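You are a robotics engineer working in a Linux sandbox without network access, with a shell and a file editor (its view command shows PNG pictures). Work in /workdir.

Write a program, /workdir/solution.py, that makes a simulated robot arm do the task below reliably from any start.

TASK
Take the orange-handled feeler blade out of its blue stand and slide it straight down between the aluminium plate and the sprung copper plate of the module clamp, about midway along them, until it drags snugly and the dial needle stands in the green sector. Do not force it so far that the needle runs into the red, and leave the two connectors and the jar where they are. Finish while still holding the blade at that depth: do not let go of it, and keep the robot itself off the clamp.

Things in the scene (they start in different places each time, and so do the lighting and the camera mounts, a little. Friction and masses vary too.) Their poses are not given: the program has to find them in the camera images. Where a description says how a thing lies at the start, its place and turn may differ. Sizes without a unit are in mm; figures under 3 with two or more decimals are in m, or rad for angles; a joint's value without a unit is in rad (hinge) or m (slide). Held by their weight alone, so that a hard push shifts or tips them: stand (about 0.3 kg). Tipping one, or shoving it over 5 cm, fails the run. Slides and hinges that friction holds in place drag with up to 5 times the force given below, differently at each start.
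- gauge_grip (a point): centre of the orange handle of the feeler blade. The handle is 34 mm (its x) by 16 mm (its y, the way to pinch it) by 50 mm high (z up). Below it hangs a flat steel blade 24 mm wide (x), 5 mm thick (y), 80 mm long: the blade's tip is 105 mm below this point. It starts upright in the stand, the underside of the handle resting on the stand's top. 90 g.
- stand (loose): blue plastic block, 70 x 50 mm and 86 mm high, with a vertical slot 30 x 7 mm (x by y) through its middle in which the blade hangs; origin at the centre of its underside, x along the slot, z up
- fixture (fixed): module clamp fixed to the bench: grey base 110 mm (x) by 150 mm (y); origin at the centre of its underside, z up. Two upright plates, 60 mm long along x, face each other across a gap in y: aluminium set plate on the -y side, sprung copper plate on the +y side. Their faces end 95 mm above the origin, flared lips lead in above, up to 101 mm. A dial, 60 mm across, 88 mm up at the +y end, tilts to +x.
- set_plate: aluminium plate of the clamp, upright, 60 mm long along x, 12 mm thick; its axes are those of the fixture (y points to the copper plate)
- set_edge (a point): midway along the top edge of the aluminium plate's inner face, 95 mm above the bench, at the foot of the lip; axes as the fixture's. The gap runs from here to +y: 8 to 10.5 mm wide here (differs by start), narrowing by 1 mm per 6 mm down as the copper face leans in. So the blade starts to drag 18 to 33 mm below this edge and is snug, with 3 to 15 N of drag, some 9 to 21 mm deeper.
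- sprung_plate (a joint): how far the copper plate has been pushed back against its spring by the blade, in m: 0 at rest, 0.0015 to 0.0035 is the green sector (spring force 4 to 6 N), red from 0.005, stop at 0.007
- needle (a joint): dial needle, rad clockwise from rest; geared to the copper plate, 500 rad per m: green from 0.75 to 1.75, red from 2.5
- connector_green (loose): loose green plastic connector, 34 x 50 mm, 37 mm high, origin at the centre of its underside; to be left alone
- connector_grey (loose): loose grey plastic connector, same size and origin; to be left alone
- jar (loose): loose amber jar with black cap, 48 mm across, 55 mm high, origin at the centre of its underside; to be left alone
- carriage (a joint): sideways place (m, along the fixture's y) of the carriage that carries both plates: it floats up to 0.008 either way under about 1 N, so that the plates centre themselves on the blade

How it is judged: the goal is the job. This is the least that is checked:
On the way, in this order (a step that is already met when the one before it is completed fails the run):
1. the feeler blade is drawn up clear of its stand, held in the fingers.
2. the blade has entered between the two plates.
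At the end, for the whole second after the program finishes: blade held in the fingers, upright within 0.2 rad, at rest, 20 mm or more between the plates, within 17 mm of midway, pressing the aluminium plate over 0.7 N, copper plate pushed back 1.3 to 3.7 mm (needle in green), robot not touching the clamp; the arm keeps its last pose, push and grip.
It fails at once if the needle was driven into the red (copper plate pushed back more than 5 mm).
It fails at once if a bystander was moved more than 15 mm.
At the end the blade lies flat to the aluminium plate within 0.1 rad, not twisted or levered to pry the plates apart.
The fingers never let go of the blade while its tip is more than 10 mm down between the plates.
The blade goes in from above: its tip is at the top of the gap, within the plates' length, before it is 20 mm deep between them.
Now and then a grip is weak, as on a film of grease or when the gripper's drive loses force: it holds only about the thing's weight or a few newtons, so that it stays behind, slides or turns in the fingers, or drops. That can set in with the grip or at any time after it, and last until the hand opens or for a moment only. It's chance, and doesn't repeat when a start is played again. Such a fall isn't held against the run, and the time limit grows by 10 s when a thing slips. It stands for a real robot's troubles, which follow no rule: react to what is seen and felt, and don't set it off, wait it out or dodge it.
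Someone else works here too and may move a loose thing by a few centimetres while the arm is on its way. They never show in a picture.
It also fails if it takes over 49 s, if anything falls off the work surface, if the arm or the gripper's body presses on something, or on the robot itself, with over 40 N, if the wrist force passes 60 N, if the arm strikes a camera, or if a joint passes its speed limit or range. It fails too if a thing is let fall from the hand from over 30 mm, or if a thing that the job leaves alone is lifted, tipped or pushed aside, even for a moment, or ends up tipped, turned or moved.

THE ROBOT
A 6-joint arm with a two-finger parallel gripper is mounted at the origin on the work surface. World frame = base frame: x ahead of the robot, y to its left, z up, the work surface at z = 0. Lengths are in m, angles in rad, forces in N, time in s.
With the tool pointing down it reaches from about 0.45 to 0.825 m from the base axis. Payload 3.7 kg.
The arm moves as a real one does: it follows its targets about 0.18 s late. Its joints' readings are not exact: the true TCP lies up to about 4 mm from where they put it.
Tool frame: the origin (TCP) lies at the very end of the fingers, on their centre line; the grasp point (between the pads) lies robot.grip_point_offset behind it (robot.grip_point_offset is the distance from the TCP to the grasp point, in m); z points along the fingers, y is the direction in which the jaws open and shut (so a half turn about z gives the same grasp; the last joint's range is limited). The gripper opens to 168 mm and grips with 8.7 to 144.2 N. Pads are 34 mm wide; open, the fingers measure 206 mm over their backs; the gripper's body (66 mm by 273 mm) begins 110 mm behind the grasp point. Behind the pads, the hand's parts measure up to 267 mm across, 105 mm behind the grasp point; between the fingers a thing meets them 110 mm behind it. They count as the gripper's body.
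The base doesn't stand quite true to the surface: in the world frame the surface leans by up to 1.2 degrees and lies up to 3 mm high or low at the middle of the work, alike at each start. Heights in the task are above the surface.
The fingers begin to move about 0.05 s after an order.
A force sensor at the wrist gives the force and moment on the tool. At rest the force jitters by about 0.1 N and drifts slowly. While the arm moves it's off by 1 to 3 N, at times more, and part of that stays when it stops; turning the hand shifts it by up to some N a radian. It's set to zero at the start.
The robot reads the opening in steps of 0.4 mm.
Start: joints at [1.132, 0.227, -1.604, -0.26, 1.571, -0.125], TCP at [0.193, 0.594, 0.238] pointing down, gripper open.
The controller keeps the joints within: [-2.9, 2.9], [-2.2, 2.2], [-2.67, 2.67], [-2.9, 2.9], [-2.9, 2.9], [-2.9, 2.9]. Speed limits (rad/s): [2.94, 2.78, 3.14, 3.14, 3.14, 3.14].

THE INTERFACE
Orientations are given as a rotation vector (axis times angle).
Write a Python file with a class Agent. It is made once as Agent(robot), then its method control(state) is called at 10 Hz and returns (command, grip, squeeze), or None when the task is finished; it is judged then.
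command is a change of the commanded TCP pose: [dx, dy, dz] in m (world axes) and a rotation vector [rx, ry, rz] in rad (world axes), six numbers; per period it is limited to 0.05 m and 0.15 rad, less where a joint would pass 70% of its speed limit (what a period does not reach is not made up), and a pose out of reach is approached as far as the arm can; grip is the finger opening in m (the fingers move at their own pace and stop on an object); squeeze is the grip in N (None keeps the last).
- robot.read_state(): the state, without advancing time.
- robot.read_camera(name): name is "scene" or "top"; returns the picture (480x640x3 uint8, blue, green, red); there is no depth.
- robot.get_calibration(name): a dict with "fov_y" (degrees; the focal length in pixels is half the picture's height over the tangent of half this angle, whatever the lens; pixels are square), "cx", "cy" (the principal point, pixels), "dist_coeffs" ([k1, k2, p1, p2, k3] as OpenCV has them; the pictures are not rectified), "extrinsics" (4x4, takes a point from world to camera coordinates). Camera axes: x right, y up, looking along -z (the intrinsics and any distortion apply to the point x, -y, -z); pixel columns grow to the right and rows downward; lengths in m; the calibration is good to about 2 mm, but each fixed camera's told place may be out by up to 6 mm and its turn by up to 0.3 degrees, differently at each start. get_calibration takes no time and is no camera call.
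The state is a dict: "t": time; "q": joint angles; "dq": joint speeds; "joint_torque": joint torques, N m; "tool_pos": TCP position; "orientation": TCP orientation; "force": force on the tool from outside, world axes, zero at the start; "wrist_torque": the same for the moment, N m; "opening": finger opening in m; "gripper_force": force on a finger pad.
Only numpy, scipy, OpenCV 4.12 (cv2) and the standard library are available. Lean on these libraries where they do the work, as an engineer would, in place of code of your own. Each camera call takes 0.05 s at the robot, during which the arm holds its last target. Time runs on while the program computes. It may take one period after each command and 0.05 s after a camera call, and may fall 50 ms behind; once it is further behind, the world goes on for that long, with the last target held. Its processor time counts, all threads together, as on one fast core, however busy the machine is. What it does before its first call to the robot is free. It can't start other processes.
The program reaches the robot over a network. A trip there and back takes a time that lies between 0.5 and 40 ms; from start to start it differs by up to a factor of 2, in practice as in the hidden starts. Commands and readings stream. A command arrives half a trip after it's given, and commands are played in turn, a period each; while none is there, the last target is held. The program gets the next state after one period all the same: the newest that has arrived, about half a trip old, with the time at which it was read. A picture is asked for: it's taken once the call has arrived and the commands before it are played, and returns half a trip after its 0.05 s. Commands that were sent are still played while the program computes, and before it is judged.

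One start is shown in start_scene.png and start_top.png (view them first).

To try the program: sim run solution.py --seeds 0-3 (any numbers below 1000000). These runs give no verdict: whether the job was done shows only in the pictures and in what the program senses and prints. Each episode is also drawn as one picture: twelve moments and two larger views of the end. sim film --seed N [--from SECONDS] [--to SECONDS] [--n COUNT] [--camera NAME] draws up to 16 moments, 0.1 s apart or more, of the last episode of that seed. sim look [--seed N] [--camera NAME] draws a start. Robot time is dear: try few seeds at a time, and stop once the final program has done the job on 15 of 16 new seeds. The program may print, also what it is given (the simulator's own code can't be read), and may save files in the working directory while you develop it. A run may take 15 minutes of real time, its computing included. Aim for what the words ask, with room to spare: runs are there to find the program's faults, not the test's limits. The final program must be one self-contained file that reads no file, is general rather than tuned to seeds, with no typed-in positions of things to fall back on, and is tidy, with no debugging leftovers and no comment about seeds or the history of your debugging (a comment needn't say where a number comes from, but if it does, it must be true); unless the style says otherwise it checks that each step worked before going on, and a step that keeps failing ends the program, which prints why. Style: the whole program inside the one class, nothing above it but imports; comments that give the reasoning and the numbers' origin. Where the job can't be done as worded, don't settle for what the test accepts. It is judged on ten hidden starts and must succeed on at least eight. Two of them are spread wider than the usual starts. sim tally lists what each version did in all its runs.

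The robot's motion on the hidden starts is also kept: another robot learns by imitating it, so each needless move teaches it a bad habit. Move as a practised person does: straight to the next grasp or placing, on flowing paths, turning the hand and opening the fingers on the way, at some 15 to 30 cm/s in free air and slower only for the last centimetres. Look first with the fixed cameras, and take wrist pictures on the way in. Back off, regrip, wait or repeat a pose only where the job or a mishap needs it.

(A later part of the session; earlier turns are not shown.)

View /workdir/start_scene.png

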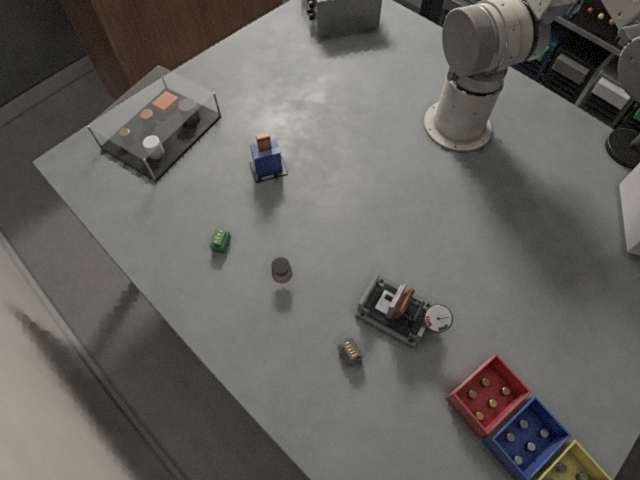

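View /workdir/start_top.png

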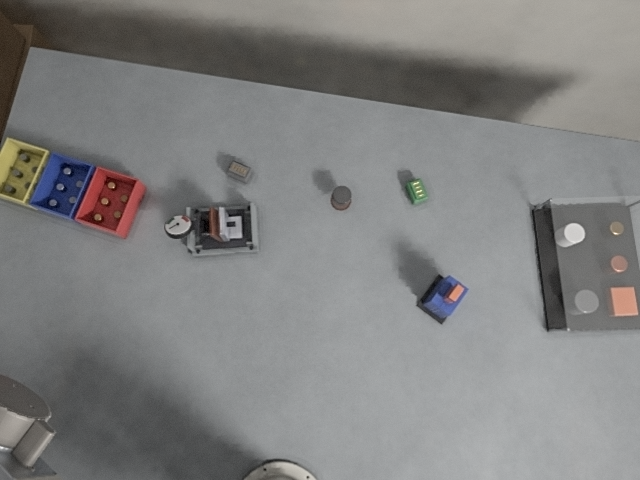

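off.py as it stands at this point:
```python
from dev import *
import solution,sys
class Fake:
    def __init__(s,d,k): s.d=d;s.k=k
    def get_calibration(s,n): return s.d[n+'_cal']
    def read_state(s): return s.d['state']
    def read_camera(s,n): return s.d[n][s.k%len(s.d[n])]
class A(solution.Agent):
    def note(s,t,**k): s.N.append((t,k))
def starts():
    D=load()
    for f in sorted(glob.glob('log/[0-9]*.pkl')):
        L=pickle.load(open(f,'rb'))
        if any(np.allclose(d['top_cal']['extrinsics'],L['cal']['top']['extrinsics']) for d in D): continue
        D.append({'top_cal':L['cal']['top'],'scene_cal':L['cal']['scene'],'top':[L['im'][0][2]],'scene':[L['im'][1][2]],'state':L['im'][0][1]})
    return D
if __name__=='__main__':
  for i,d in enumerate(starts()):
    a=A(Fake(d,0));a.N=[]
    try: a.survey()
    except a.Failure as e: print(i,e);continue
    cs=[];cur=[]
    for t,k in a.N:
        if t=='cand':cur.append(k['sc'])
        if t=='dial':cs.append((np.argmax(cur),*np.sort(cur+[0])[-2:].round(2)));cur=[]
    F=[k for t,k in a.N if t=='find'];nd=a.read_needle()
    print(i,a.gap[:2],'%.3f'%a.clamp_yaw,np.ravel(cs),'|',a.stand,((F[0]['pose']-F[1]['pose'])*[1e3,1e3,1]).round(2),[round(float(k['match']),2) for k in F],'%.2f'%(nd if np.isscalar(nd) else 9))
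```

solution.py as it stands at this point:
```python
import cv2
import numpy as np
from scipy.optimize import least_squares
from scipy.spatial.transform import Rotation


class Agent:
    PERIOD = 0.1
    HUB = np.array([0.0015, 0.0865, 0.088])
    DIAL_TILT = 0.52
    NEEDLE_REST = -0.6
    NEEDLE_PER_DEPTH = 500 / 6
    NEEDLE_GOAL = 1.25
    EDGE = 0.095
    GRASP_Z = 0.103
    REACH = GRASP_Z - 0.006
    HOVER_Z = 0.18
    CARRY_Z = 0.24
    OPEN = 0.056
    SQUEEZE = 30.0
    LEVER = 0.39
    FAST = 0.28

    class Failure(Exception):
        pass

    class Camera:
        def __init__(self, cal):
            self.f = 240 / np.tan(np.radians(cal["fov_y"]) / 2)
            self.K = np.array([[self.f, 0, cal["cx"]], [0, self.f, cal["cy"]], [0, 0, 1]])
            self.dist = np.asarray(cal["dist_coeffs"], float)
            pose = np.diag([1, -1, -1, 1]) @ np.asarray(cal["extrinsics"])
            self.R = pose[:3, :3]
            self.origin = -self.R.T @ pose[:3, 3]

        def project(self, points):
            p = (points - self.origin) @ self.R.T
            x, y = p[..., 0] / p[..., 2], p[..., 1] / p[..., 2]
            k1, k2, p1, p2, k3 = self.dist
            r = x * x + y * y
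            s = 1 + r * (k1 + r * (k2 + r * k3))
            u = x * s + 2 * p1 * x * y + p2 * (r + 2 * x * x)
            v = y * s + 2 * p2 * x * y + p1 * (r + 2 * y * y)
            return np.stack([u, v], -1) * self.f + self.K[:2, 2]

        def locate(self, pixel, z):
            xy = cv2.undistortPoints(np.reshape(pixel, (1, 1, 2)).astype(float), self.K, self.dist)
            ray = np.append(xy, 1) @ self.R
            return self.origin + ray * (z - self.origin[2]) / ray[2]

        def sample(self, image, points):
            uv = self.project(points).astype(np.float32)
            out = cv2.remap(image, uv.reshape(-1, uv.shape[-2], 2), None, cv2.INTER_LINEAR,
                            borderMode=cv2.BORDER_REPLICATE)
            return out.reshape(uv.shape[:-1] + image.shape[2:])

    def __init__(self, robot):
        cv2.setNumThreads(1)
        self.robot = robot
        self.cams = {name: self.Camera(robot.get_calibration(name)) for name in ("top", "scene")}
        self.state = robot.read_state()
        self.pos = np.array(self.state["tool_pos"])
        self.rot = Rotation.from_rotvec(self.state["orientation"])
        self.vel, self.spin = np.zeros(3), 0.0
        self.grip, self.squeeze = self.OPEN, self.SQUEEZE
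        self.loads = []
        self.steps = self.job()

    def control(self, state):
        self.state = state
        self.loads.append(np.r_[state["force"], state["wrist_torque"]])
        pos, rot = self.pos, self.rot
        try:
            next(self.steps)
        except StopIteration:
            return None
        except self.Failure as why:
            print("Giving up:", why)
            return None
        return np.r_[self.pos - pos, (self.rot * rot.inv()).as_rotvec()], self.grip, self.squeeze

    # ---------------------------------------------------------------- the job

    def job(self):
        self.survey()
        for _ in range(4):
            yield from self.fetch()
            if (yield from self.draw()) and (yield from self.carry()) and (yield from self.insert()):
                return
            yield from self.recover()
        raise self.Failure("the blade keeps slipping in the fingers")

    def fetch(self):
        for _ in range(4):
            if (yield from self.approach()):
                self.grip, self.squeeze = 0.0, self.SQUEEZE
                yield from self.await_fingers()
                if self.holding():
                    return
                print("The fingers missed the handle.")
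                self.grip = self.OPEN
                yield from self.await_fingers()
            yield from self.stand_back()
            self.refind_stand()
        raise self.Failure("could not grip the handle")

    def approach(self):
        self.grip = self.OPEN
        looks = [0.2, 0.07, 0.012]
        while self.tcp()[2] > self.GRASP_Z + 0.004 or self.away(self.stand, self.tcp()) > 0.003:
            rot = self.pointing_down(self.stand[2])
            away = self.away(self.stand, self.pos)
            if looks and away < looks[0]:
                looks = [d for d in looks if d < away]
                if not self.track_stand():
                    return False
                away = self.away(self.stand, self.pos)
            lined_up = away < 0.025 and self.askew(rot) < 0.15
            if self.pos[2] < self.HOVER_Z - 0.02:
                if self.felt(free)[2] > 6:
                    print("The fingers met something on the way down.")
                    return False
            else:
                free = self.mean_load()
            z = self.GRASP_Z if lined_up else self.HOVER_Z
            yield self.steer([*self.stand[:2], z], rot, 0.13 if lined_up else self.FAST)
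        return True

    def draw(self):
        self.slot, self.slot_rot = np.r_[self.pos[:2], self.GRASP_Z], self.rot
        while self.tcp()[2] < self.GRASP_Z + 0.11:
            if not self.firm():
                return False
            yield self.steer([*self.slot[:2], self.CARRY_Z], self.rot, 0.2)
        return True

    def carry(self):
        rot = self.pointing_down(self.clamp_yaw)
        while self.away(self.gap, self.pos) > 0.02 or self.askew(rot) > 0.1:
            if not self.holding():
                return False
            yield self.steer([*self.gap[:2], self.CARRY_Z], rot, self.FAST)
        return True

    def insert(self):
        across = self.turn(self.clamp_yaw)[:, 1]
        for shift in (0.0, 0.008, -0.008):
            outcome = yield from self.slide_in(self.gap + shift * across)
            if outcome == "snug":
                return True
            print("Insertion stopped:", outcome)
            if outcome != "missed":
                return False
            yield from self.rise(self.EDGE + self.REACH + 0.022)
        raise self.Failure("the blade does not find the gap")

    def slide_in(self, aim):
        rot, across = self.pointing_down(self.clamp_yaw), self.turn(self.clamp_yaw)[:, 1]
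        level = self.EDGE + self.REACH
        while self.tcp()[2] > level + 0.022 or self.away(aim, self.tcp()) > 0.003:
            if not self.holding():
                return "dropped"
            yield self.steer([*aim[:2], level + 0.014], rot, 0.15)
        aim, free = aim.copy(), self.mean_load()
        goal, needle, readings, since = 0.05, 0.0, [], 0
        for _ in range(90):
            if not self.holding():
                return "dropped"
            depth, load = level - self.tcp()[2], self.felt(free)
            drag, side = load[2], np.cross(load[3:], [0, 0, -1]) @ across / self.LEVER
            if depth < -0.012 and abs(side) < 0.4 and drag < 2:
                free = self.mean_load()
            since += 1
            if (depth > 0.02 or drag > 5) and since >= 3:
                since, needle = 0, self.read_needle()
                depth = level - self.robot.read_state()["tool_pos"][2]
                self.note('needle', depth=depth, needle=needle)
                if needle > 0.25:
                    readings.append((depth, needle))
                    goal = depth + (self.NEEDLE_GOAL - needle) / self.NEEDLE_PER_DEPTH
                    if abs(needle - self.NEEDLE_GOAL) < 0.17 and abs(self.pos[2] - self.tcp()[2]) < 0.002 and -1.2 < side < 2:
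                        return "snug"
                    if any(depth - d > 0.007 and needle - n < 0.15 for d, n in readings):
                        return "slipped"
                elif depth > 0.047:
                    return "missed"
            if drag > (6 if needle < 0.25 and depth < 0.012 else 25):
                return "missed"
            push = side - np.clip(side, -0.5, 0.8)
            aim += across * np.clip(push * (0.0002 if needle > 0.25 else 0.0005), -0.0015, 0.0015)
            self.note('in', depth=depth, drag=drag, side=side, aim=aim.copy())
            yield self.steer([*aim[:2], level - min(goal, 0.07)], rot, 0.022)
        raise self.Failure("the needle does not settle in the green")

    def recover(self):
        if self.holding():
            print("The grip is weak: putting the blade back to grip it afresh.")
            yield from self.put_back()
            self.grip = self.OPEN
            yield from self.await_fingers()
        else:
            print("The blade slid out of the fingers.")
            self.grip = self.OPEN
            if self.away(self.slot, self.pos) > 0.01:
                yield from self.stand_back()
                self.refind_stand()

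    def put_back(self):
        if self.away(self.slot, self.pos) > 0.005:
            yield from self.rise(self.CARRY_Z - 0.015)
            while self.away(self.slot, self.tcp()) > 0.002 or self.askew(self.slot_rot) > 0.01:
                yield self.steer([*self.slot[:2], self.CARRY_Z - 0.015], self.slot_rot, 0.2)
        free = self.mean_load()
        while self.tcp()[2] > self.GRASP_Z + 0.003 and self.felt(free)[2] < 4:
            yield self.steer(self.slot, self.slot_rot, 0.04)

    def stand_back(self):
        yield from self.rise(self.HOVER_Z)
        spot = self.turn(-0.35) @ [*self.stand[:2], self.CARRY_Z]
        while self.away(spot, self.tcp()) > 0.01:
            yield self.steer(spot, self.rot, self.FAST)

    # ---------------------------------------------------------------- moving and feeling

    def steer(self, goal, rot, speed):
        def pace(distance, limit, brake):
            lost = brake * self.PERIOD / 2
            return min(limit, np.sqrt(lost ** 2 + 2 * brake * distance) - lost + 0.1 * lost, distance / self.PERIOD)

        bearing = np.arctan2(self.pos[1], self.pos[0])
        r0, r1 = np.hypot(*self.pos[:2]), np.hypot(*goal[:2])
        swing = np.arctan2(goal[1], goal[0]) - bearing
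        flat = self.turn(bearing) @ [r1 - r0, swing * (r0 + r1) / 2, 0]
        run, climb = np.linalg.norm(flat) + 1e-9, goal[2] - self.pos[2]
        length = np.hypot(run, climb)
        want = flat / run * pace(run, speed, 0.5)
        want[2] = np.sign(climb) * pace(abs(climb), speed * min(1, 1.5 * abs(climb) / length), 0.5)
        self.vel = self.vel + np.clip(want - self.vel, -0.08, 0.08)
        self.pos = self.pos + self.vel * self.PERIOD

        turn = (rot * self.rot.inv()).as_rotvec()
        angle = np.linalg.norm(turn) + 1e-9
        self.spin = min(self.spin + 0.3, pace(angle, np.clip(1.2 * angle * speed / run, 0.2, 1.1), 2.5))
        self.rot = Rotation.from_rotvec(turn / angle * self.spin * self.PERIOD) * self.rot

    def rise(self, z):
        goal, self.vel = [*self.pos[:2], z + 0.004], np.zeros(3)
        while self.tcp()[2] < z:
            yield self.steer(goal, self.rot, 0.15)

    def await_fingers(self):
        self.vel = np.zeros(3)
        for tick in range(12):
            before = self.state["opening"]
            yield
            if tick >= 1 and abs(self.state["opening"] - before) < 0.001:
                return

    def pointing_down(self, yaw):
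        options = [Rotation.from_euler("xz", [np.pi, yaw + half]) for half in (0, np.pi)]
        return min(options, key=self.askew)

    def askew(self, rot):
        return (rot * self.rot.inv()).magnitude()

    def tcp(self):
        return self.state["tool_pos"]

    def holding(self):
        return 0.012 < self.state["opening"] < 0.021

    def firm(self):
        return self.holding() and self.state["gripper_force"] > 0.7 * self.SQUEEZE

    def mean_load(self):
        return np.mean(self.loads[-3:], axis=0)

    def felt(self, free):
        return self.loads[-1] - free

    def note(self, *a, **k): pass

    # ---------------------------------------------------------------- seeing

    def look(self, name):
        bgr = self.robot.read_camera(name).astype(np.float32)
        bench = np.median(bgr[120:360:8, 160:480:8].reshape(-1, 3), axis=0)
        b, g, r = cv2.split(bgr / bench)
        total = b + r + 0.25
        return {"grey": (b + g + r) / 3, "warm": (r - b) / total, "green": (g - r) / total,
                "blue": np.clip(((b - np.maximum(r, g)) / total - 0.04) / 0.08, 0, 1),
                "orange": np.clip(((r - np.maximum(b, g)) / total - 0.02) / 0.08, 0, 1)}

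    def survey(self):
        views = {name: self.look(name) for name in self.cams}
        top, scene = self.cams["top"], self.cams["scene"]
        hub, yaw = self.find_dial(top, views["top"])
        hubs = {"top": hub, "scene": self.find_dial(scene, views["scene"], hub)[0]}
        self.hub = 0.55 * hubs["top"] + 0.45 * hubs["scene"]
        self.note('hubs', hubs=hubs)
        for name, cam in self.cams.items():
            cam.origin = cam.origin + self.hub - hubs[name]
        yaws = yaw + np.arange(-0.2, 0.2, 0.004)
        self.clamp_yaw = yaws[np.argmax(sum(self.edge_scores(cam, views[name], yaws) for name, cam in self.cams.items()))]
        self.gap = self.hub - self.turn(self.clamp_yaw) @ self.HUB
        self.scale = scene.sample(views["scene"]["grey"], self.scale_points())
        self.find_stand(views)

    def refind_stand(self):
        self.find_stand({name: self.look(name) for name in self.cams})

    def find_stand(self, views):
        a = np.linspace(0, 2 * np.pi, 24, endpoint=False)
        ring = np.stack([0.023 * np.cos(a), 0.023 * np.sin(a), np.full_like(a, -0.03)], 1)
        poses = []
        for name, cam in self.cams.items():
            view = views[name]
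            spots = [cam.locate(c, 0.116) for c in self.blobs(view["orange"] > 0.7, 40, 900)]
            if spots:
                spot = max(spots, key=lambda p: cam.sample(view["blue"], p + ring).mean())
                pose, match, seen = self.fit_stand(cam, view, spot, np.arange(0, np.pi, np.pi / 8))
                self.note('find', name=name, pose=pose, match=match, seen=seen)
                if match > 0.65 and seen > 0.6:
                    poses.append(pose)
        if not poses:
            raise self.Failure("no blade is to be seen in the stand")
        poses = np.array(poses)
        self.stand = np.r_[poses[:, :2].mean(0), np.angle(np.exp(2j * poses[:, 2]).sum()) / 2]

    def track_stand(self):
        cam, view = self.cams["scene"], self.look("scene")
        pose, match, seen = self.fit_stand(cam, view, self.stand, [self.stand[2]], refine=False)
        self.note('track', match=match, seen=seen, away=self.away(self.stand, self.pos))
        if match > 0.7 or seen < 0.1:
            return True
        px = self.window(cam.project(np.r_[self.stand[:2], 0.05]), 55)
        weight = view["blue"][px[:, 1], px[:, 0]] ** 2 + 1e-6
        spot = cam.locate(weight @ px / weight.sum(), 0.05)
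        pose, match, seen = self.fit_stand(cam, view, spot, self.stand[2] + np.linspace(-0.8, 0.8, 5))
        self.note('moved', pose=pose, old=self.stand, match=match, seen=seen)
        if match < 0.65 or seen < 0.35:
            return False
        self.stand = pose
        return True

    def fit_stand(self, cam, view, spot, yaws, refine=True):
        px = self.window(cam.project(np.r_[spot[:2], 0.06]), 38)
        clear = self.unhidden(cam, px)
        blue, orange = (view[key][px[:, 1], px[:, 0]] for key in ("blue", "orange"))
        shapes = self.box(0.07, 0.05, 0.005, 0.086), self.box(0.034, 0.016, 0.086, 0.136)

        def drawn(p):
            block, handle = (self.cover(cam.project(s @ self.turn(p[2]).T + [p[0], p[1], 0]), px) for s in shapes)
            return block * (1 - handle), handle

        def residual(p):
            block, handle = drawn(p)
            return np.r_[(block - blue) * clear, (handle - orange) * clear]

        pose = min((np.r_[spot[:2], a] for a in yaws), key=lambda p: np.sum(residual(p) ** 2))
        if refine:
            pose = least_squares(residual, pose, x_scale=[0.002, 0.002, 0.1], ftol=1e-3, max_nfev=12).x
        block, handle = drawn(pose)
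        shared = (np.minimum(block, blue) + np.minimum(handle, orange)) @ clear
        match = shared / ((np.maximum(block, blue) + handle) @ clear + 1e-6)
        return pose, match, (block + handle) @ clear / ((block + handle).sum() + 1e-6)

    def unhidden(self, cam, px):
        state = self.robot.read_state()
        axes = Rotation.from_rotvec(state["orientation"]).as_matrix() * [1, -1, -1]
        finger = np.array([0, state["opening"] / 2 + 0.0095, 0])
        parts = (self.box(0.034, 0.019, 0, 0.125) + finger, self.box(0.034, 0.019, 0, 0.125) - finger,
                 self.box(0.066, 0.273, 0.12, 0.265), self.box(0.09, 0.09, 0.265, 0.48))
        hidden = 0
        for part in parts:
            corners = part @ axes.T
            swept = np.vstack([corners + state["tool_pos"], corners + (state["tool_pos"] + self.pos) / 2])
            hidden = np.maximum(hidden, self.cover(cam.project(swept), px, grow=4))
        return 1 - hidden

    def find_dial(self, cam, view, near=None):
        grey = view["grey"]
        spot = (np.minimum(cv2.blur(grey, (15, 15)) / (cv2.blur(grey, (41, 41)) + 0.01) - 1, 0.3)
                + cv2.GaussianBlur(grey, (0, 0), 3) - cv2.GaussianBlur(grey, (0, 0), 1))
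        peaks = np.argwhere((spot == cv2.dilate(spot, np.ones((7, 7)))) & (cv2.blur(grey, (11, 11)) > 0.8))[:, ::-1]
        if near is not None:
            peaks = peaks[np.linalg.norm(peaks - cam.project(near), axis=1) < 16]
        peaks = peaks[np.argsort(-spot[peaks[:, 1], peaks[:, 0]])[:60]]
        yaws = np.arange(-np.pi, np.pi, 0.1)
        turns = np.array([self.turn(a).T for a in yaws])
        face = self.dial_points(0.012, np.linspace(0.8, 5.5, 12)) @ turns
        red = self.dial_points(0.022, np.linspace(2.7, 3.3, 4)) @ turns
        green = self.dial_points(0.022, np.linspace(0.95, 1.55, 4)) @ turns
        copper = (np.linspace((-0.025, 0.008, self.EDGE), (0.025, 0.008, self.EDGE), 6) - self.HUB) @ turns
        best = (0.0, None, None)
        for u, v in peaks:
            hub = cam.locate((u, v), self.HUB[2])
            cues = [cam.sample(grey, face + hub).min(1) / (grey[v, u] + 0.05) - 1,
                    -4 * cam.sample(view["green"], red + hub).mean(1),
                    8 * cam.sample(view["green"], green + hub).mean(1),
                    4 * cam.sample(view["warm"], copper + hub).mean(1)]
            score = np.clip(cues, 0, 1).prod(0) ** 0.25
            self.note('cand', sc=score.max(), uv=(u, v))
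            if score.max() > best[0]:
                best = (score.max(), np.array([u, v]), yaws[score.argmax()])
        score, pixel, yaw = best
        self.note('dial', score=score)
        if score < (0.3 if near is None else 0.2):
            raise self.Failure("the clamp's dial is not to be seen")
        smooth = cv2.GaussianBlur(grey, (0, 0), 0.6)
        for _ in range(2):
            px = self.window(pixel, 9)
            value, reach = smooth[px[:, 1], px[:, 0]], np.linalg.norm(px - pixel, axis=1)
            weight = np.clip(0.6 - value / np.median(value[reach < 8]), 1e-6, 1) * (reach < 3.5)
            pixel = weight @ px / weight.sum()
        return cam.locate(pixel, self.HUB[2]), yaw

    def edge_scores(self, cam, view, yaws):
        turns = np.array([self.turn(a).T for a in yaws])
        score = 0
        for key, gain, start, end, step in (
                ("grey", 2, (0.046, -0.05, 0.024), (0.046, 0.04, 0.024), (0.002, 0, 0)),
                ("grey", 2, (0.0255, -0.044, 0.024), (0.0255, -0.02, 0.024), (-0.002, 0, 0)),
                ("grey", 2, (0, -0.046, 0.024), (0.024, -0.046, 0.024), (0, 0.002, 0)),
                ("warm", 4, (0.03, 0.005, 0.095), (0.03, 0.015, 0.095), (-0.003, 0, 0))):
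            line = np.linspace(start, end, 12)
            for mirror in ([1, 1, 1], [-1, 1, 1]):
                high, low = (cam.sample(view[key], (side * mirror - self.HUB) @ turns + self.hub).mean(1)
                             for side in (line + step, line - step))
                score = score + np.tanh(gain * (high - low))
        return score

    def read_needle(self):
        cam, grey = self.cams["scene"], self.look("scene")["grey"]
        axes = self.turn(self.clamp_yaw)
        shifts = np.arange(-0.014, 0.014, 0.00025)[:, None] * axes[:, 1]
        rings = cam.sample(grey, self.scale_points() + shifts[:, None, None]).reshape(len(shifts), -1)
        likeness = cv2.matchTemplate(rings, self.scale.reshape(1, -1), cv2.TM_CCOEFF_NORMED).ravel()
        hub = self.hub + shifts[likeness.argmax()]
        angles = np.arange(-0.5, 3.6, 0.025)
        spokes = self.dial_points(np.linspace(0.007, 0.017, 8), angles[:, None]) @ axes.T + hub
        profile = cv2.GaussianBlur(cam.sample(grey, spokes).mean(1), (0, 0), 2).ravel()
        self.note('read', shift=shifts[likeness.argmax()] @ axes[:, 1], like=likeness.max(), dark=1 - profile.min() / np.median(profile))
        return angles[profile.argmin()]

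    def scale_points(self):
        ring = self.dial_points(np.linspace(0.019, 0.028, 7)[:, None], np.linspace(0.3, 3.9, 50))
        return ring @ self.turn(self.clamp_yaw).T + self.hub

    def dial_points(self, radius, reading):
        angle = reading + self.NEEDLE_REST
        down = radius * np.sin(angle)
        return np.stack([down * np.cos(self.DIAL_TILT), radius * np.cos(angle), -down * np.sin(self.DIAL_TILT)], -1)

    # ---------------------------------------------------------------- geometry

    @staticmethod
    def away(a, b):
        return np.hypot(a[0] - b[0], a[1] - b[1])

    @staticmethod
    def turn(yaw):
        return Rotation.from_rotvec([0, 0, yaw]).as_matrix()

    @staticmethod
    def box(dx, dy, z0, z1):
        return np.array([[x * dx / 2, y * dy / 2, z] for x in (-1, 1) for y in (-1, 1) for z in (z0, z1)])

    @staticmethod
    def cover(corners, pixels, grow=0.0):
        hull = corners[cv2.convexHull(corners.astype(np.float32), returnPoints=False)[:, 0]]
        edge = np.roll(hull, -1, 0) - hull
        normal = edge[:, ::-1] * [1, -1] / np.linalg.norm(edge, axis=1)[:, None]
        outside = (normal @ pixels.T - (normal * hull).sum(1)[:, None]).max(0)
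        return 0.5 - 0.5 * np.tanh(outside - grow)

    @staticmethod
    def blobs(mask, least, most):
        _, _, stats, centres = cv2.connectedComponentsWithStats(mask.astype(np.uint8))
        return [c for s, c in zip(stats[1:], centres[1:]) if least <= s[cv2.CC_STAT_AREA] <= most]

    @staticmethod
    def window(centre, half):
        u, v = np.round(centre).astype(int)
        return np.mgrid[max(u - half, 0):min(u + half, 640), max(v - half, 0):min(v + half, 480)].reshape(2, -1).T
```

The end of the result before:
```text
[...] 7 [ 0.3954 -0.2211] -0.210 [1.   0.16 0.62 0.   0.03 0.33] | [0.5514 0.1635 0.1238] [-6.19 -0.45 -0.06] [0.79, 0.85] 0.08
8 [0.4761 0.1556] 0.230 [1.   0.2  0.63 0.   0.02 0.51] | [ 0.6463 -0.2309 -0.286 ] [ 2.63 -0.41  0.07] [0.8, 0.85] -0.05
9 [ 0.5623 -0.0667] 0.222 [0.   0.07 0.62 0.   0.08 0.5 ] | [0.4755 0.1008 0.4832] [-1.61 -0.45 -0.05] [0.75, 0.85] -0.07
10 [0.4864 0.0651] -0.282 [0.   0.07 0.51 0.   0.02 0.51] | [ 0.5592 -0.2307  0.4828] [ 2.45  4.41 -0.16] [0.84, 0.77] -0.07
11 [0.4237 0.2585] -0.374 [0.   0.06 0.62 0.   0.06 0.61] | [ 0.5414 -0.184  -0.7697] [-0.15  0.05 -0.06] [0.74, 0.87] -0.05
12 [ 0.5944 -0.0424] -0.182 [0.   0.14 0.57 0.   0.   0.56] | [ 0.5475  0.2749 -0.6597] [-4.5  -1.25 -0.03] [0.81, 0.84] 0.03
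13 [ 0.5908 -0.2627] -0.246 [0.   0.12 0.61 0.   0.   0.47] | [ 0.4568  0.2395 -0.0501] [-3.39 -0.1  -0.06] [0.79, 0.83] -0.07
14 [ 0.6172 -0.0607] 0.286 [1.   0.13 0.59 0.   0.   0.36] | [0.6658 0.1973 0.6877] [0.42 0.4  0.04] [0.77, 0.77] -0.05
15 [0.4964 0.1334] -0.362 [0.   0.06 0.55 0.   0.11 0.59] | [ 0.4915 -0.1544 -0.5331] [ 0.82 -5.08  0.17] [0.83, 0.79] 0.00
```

```bash
cd /workdir; cat > v5.py <<'E'
from off import *
D=starts();o=[]
for i in (0,3,10,15,8,9):
    d=D[i];a=A(Fake(d,0));a.N=[];a.survey();F=[k for t,k in a.N if t=='find'];r=[]
    for k in F:
        n=k['name'];c=a.cams[n];v=a.look(n);p=k['pose'];u=np.round(c.project(np.r_[p[:2],.06])).astype(int)
        sl=np.s_[u[1]-32:u[1]+32,u[0]-32:u[0]+32]
        for im in (d[n][0][sl]*1.5,np.dstack([v['blue'][sl],0*v['blue'][sl],v['orange'][sl]])*255):
            im=cv2.resize(np.clip(im,0,255).astype(np.uint8),None,fx=5,fy=5,interpolation=cv2.INTER_CUBIC)
            for B in (a.box(.07,.05,.005,.086),a.box(.034,.016,.086,.136),a.box(.084,.064,0,.004)):
                q=(c.project(B@a.turn(p[2]).T+[p[0],p[1],0])-(u-32)+.5)*5
                cv2.polylines(im,[cv2.convexHull(q.astype(np.int32))],True,(0,255,0))
            r.append(im)
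    o.append(np.hstack(r))
cv2.imwrite('pics/v.png',np.vstack(o))
E
python3 v5.py
```

View /workdir/pics/v.png

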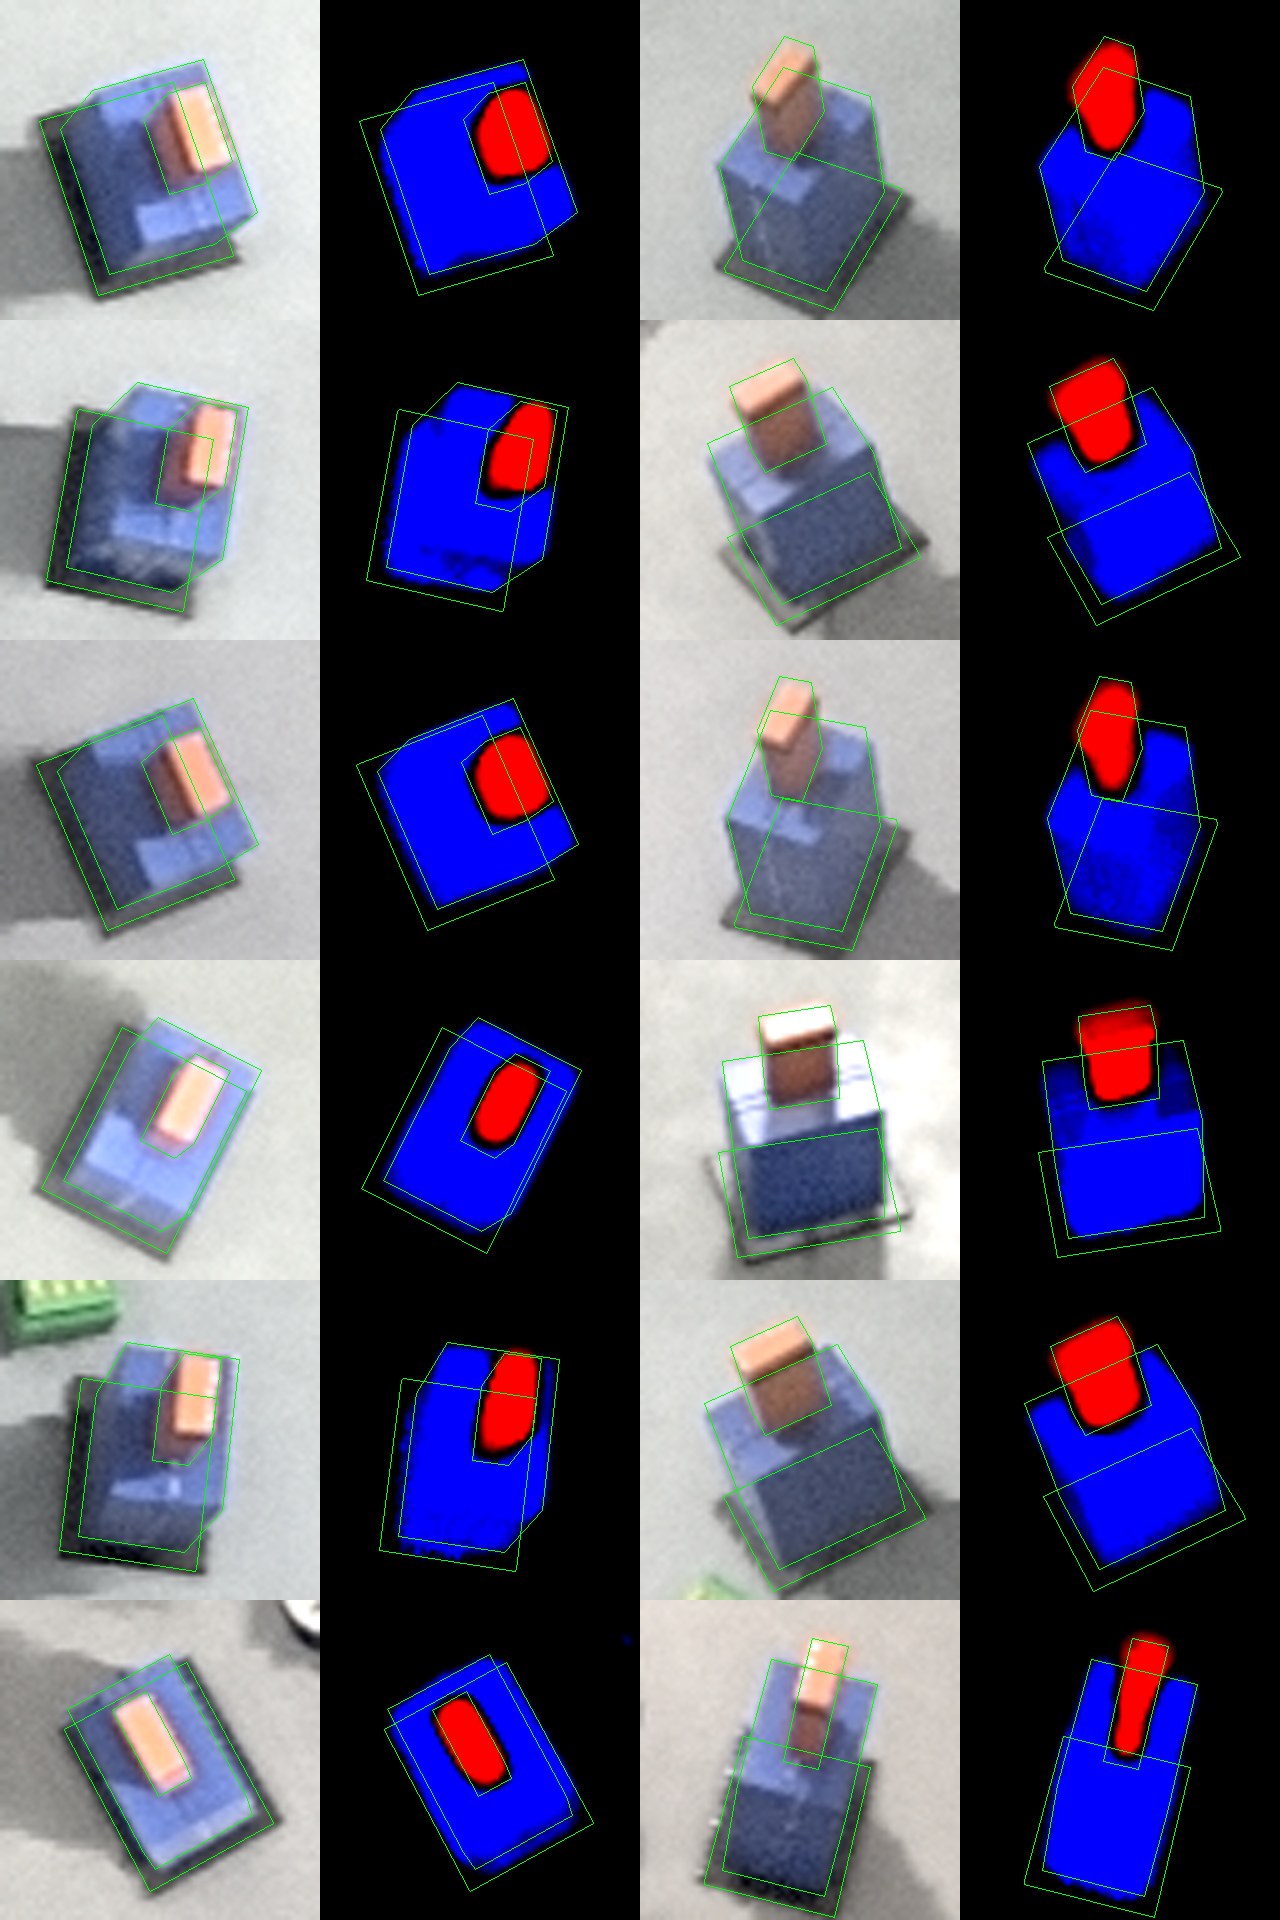

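```bash
cd /workdir; cat > v6.py <<'E'
from off import *
D=starts();S=[]
for d in D:
    a=A(Fake(d,0));a.N=[];a.survey();S.append([(a.cams[k['name']],a.look(k['name']),k['pose']) for t,k in a.N if t=='find'])
def sharpen(cam,view,pose,foot,hand=(.018,.009,.136)):
    yaws=pose[2]+np.arange(-.16,.161,.01);shifts=np.arange(-.003,.0031,.0005)
    turns=np.array([a.turn(y).T for y in yaws])[:,None]; f=np.sqrt(view['grey'])
    tot=0;offs=[]
    for ax in (0,1):
        sc=0
        for rect in ((.035,.025,.086),foot,hand):
            if rect is None: continue
            for side in(-1,1):
                P=np.zeros((len(shifts),12,3));P[...,2]=rect[2];P[...,1-ax]=np.linspace(-.9,.9,12)*rect[1-ax];P[...,ax]=side*rect[ax]+shifts[:,None]
                e=np.eye(3)[ax]*.001
                g=cam.sample(f,(P+e)@turns+[*pose[:2],0])-cam.sample(f,(P-e)@turns+[*pose[:2],0])
                sc=sc+np.abs(g.mean(-1))*rect[1-ax]
        tot=tot+sc.max(1);offs.append(shifts[sc.argmax(1)])
    k=tot.argmax()
    return np.r_[pose[:2]+a.turn(yaws[k])[:2,:2]@[offs[0][k],offs[1][k]],yaws[k]],tot.max()
w=lambda x:(x+np.pi/2)%np.pi-np.pi/2
for foot in (None,(.042,.032,.004),(.043,.033,.004),(.044,.034,.004),(.045,.035,.004),(.043,.033,.002),(.044,.034,.002),(.045,.035,.002)):
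  for hand in (None,(.018,.009,.136)):
    R=[[sharpen(*s,foot,hand) for s in p] for p in S];df=np.array([r[0][0]-r[1][0] for r in R]);df[:,2]=w(df[:,2])
    print(foot,hand,np.mean([[x[1] for x in r] for r in R]).round(4),df.std(0),np.abs(df[:,2]).max(),np.median(np.abs(df[:,2])))
E
python3 v6.py
```

```text
None None 0.0064 [0.0024 0.0024 0.0348] 0.06334434364850283 0.02340270496839869
None (0.018, 0.009, 0.136) 0.0103 [0.0025 0.0026 0.0318] 0.053344343648503045 0.022445526175741692
(0.042, 0.032, 0.004) None 0.0136 [0.004  0.0037 0.026 ] 0.04888941516113832 0.02296519603215086
(0.042, 0.032, 0.004) (0.018, 0.009, 0.136) 0.0168 [0.0037 0.0035 0.0313] 0.07331302256746097 0.02852057729522861
(0.043, 0.033, 0.004) None 0.0154 [0.0032 0.0031 0.0199] 0.03709496889936492 0.018000907438819325
(0.043, 0.033, 0.004) (0.018, 0.009, 0.136) 0.019 [0.0031 0.0028 0.0201] 0.045170780314000014 0.01422692374750012
(0.044, 0.034, 0.004) None 0.0176 [0.0027 0.0018 0.0213] 0.03709496889936492 0.01519583122352075
(0.044, 0.034, 0.004) (0.018, 0.009, 0.136) 0.0215 [0.0027 0.0017 0.0237] 0.04585958812232893 0.018693675693109313
(0.045, 0.035, 0.004) None 0.0191 [0.0021 0.0019 0.0202] 0.03730328858283016 0.015540235127685209
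(0.045, 0.035, 0.004) (0.018, 0.009, 0.136) 0.0229 [0.0022 0.0018 0.021 ] 0.03730328858283016 0.015540235127685209
(0.043, 0.033, 0.002) None 0.0157 [0.0031 0.0025 0.0221] 0.04709496889936515 0.018401450067332847
(0.043, 0.033, 0.002) (0.018, 0.009, 0.136) 0.0194 [0.0029 0.0021 0.0234] 0.057094968899365384 0.017046876296341384
(0.044, 0.034, 0.002) None 0.0179 [0.0024 0.002  0.0217] 0.03730328858283016 0.019639434484838625
(0.044, 0.034, 0.002) (0.018, 0.009, 0.136) 0.0217 [0.0024 0.0019 0.0232] 0.03730328858283016 0.018693675693109313
(0.045, 0.035, 0.002) None 0.0192 [0.002  0.002  0.0188] 0.035170780314000005 0.016995133007684515
(0.045, 0.035, 0.002) (0.018, 0.009, 0.136) 0.0231 [0.0021 0.0018 0.0179] 0.035170780314000005 0.016671316892018062
```

```bash
cd /workdir; python3 - <<'E'
s=open('solution.py').read()
s=s.replace("""            self.note('cand', sc=score.max(), uv=(u, v))
""","")
s=s.replace("""                    poses.append(pose)""","""                    poses.append(self.sharpen_stand(cam, view, pose))""")
s=s.replace("""    def unhidden(self""","""    def sharpen_stand(self, cam, view, pose):
        yaws, shifts = pose[2] + np.arange(-0.16, 0.161, 0.01), np.arange(-0.003, 0.0031, 0.0005)
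        turns, shade = np.array([self.turn(a).T for a in yaws])[:, None], np.sqrt(view["grey"])
        scores = np.zeros((2, len(yaws), len(shifts)))
        for axis, normal in enumerate(np.eye(3)[:2]):
            for corner in np.array([(0.045, 0.035, 0.002), (0.035, 0.025, 0.086), (0.018, 0.009, 0.136)]):
                edge = np.linspace(corner * (1 - 2 * np.eye(3)[1 - axis]), corner, 14)[1:-1]
                for line in (edge, edge * (1 - 2 * normal)):
                    points = line + shifts[:, None, None] * normal
                    a, b = (cam.sample(shade, (points + d * normal) @ turns + [*pose[:2], 0]) for d in (0.001, -0.001))
                    scores[axis] += np.abs((a - b).mean(-1)) * corner[1 - axis]
        best = scores.max(2).sum(0).argmax()
        return np.r_[pose[:2] + self.turn(yaws[best])[:2, :2] @ shifts[scores[:, best].argmax(1)], yaws[best]]

    def unhidden(self""")
s=s.replace("""            swept = np.vstack([corners + state["tool_pos"], corners + (state["tool_pos"] + self.pos) / 2])""",
"""            swept = np.vstack([corners + state["tool_pos"] + self.vel * dt for dt in (-0.08, 0.05)])""")
s=s.replace("""                if not self.track_stand():
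                    return False""","""                if not self.track_stand() and not looks:
                    return False""")
s=s.replace("""        self.stand = pose
        return True""","""        self.stand = self.sharpen_stand(cam, view, pose)
        return True""")
s=s.replace("""        bearing = np.arctan2(self.pos[1]""","""        arrived = np.linalg.norm(self.pos - goal) < 1e-4
        self.short = self.short + 1 if arrived and np.linalg.norm(self.pos - self.tcp()) > 0.0025 else 0
        if self.short > 15:
            raise self.Failure("the arm does not reach its target")
        bearing = np.arctan2(self.pos[1]""")
s=s.replace("self.vel, self.spin = np.zeros(3), 0.0","self.vel, self.spin, self.short = np.zeros(3), 0.0, 0")
s=s.replace("np.clip(want - self.vel, -0.08, 0.08)","np.clip(want - self.vel, -0.06, 0.06)").replace("speed, 0.5)","speed, 0.45)").replace("length), 0.5)","length), 0.45)")
open('solution.py','w').write(s)
E
sed -i "s/if t=='dial':cs.append.*/if t=='dial':cs.append(round(float(k['score']),2))/" off.py; python3 off.py | head -3
cat solution.py wrap.txt extra1.txt > devrun.py; sim run devrun.py --seeds 4-11 | grep -v drawn
```

```text
0 [0.5563 0.0798] -0.382 [0.59 0.5 ] | [ 0.5503 -0.2344  0.2489] [ 2.08  3.43 -0.12] [0.82, 0.84] 0.03
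1 [ 0.5445 -0.1035] 0.358 [0.65 0.61] | [ 0.6523  0.1773 -0.4332] [-0.72  0.76 -0.01] [0.79, 0.84] -0.05
2 [0.6099 0.1698] -0.322 [0.56 0.57] | [ 0.485  -0.0625 -0.1614] [-0.68 -3.41 -0.03] [0.82, 0.87] -0.02
seed 4: ran (13.74 s, 0.06 s of it while the program computed)
  peaks (forces smoothed over 0.04 s; joint_speed as a share of its limit): {'wrist_N': 6.36, 'joint_speed': 0.19}
  printed:
    21790_2294
    end needle 1.20 depth 40.4 side 1.4 drag 3.5 gf 30
seed 5: ran (10.12 s, 0.06 s of it while the program computed)
  peaks (forces smoothed over 0.04 s; joint_speed as a share of its limit): {'wrist_N': 6.06, 'joint_speed': 0.3}
  printed:
    21790_6866
    Giving up: the arm does not reach its target
seed 6: ran (12.54 s, 0.07 s of it while the program computed)
  peaks (forces smoothed over 0.04 s; joint_speed as a share of its limit): {'wrist_N': 7.04, 'joint_speed': 0.21}
  printed:
    21790_949
    end needle 1.28 depth 33.1 side 2.4 drag 3.1 gf 30
seed 7: ran (11.08 s, 0.06 s of it while the program computed)
  peaks (forces smoothed over 0.04 s; joint_speed as a share of its limit): {'wrist_N': 6.95, 'joint_speed': 0.2}
  printed:
    21790_2939
    end needle 1.25 depth 30.3 side 1.4 drag 2.3 gf 30
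seed 8: ran (13.14 s, 0.06 s of it while the program computed)
  peaks (forces smoothed over 0.04 s; joint_speed as a share of its limit): {'wrist_N': 5.75, 'joint_speed': 0.17}
  printed:
    21798_5532
    end needle 1.30 depth 36.1 side -0.7 drag 2.3 gf 30
seed 9: ran (10.28 s, 0.06 s of it while the program computed)
  peaks (forces smoothed over 0.04 s; joint_speed as a share of its limit): {'wrist_N': 8.18, 'joint_speed': 0.23}
  printed:
    21800_4102
    end needle 1.30 depth 32.3 side 0.6 drag 3.4 gf 30
seed 10: ran (12.55 s, 0.06 s of it while the program computed)
  peaks (forces smoothed over 0.04 s; joint_speed as a share of its limit): {'wrist_N': 7.03, 'joint_speed': 0.33}
  printed:
    21801_1126
    end needle 1.20 depth 40.5 side 0.5 drag 2.8 gf 30
    moved t=3.3 [ 0.005 -0.011  1.236] 0.67 0.08
seed 11: stopped at 5.99 s: the program stopped with an error, or used up its computing time (5.99 s, 0.07 s of it while the program computed)
  peaks (forces smoothed over 0.04 s; joint_speed as a share of its limit): {'wrist_N': 6.61, 'joint_speed': 0.26}
  printed:
    Traceback (most recent call last):
      File "/workdir/devrun.py", line 527, in control
        out = super().control(st)
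      File "/workdir/devrun.py", line 74, in control
        next(self.steps)
        ~~~~^^^^^^^^^^^^
      File "/workdir/devrun.py", line 87, in job
        yield from self.fetch()
      File "/workdir/devrun.py", line 95, in fetch
        if (yield from self.approach()):
            ^^^^^^^^^^^^^^^^^^^^^^^^^^
      File "/workdir/devrun.py", line 120, in approach
        if self.felt(free)[2] > 6:
                     ^^^^
    UnboundLocalError: cannot access local variable 'free' where it is not associated with a value
    21801_371
    The grip is weak: putting the blade back to grip it afresh.
8 run
```

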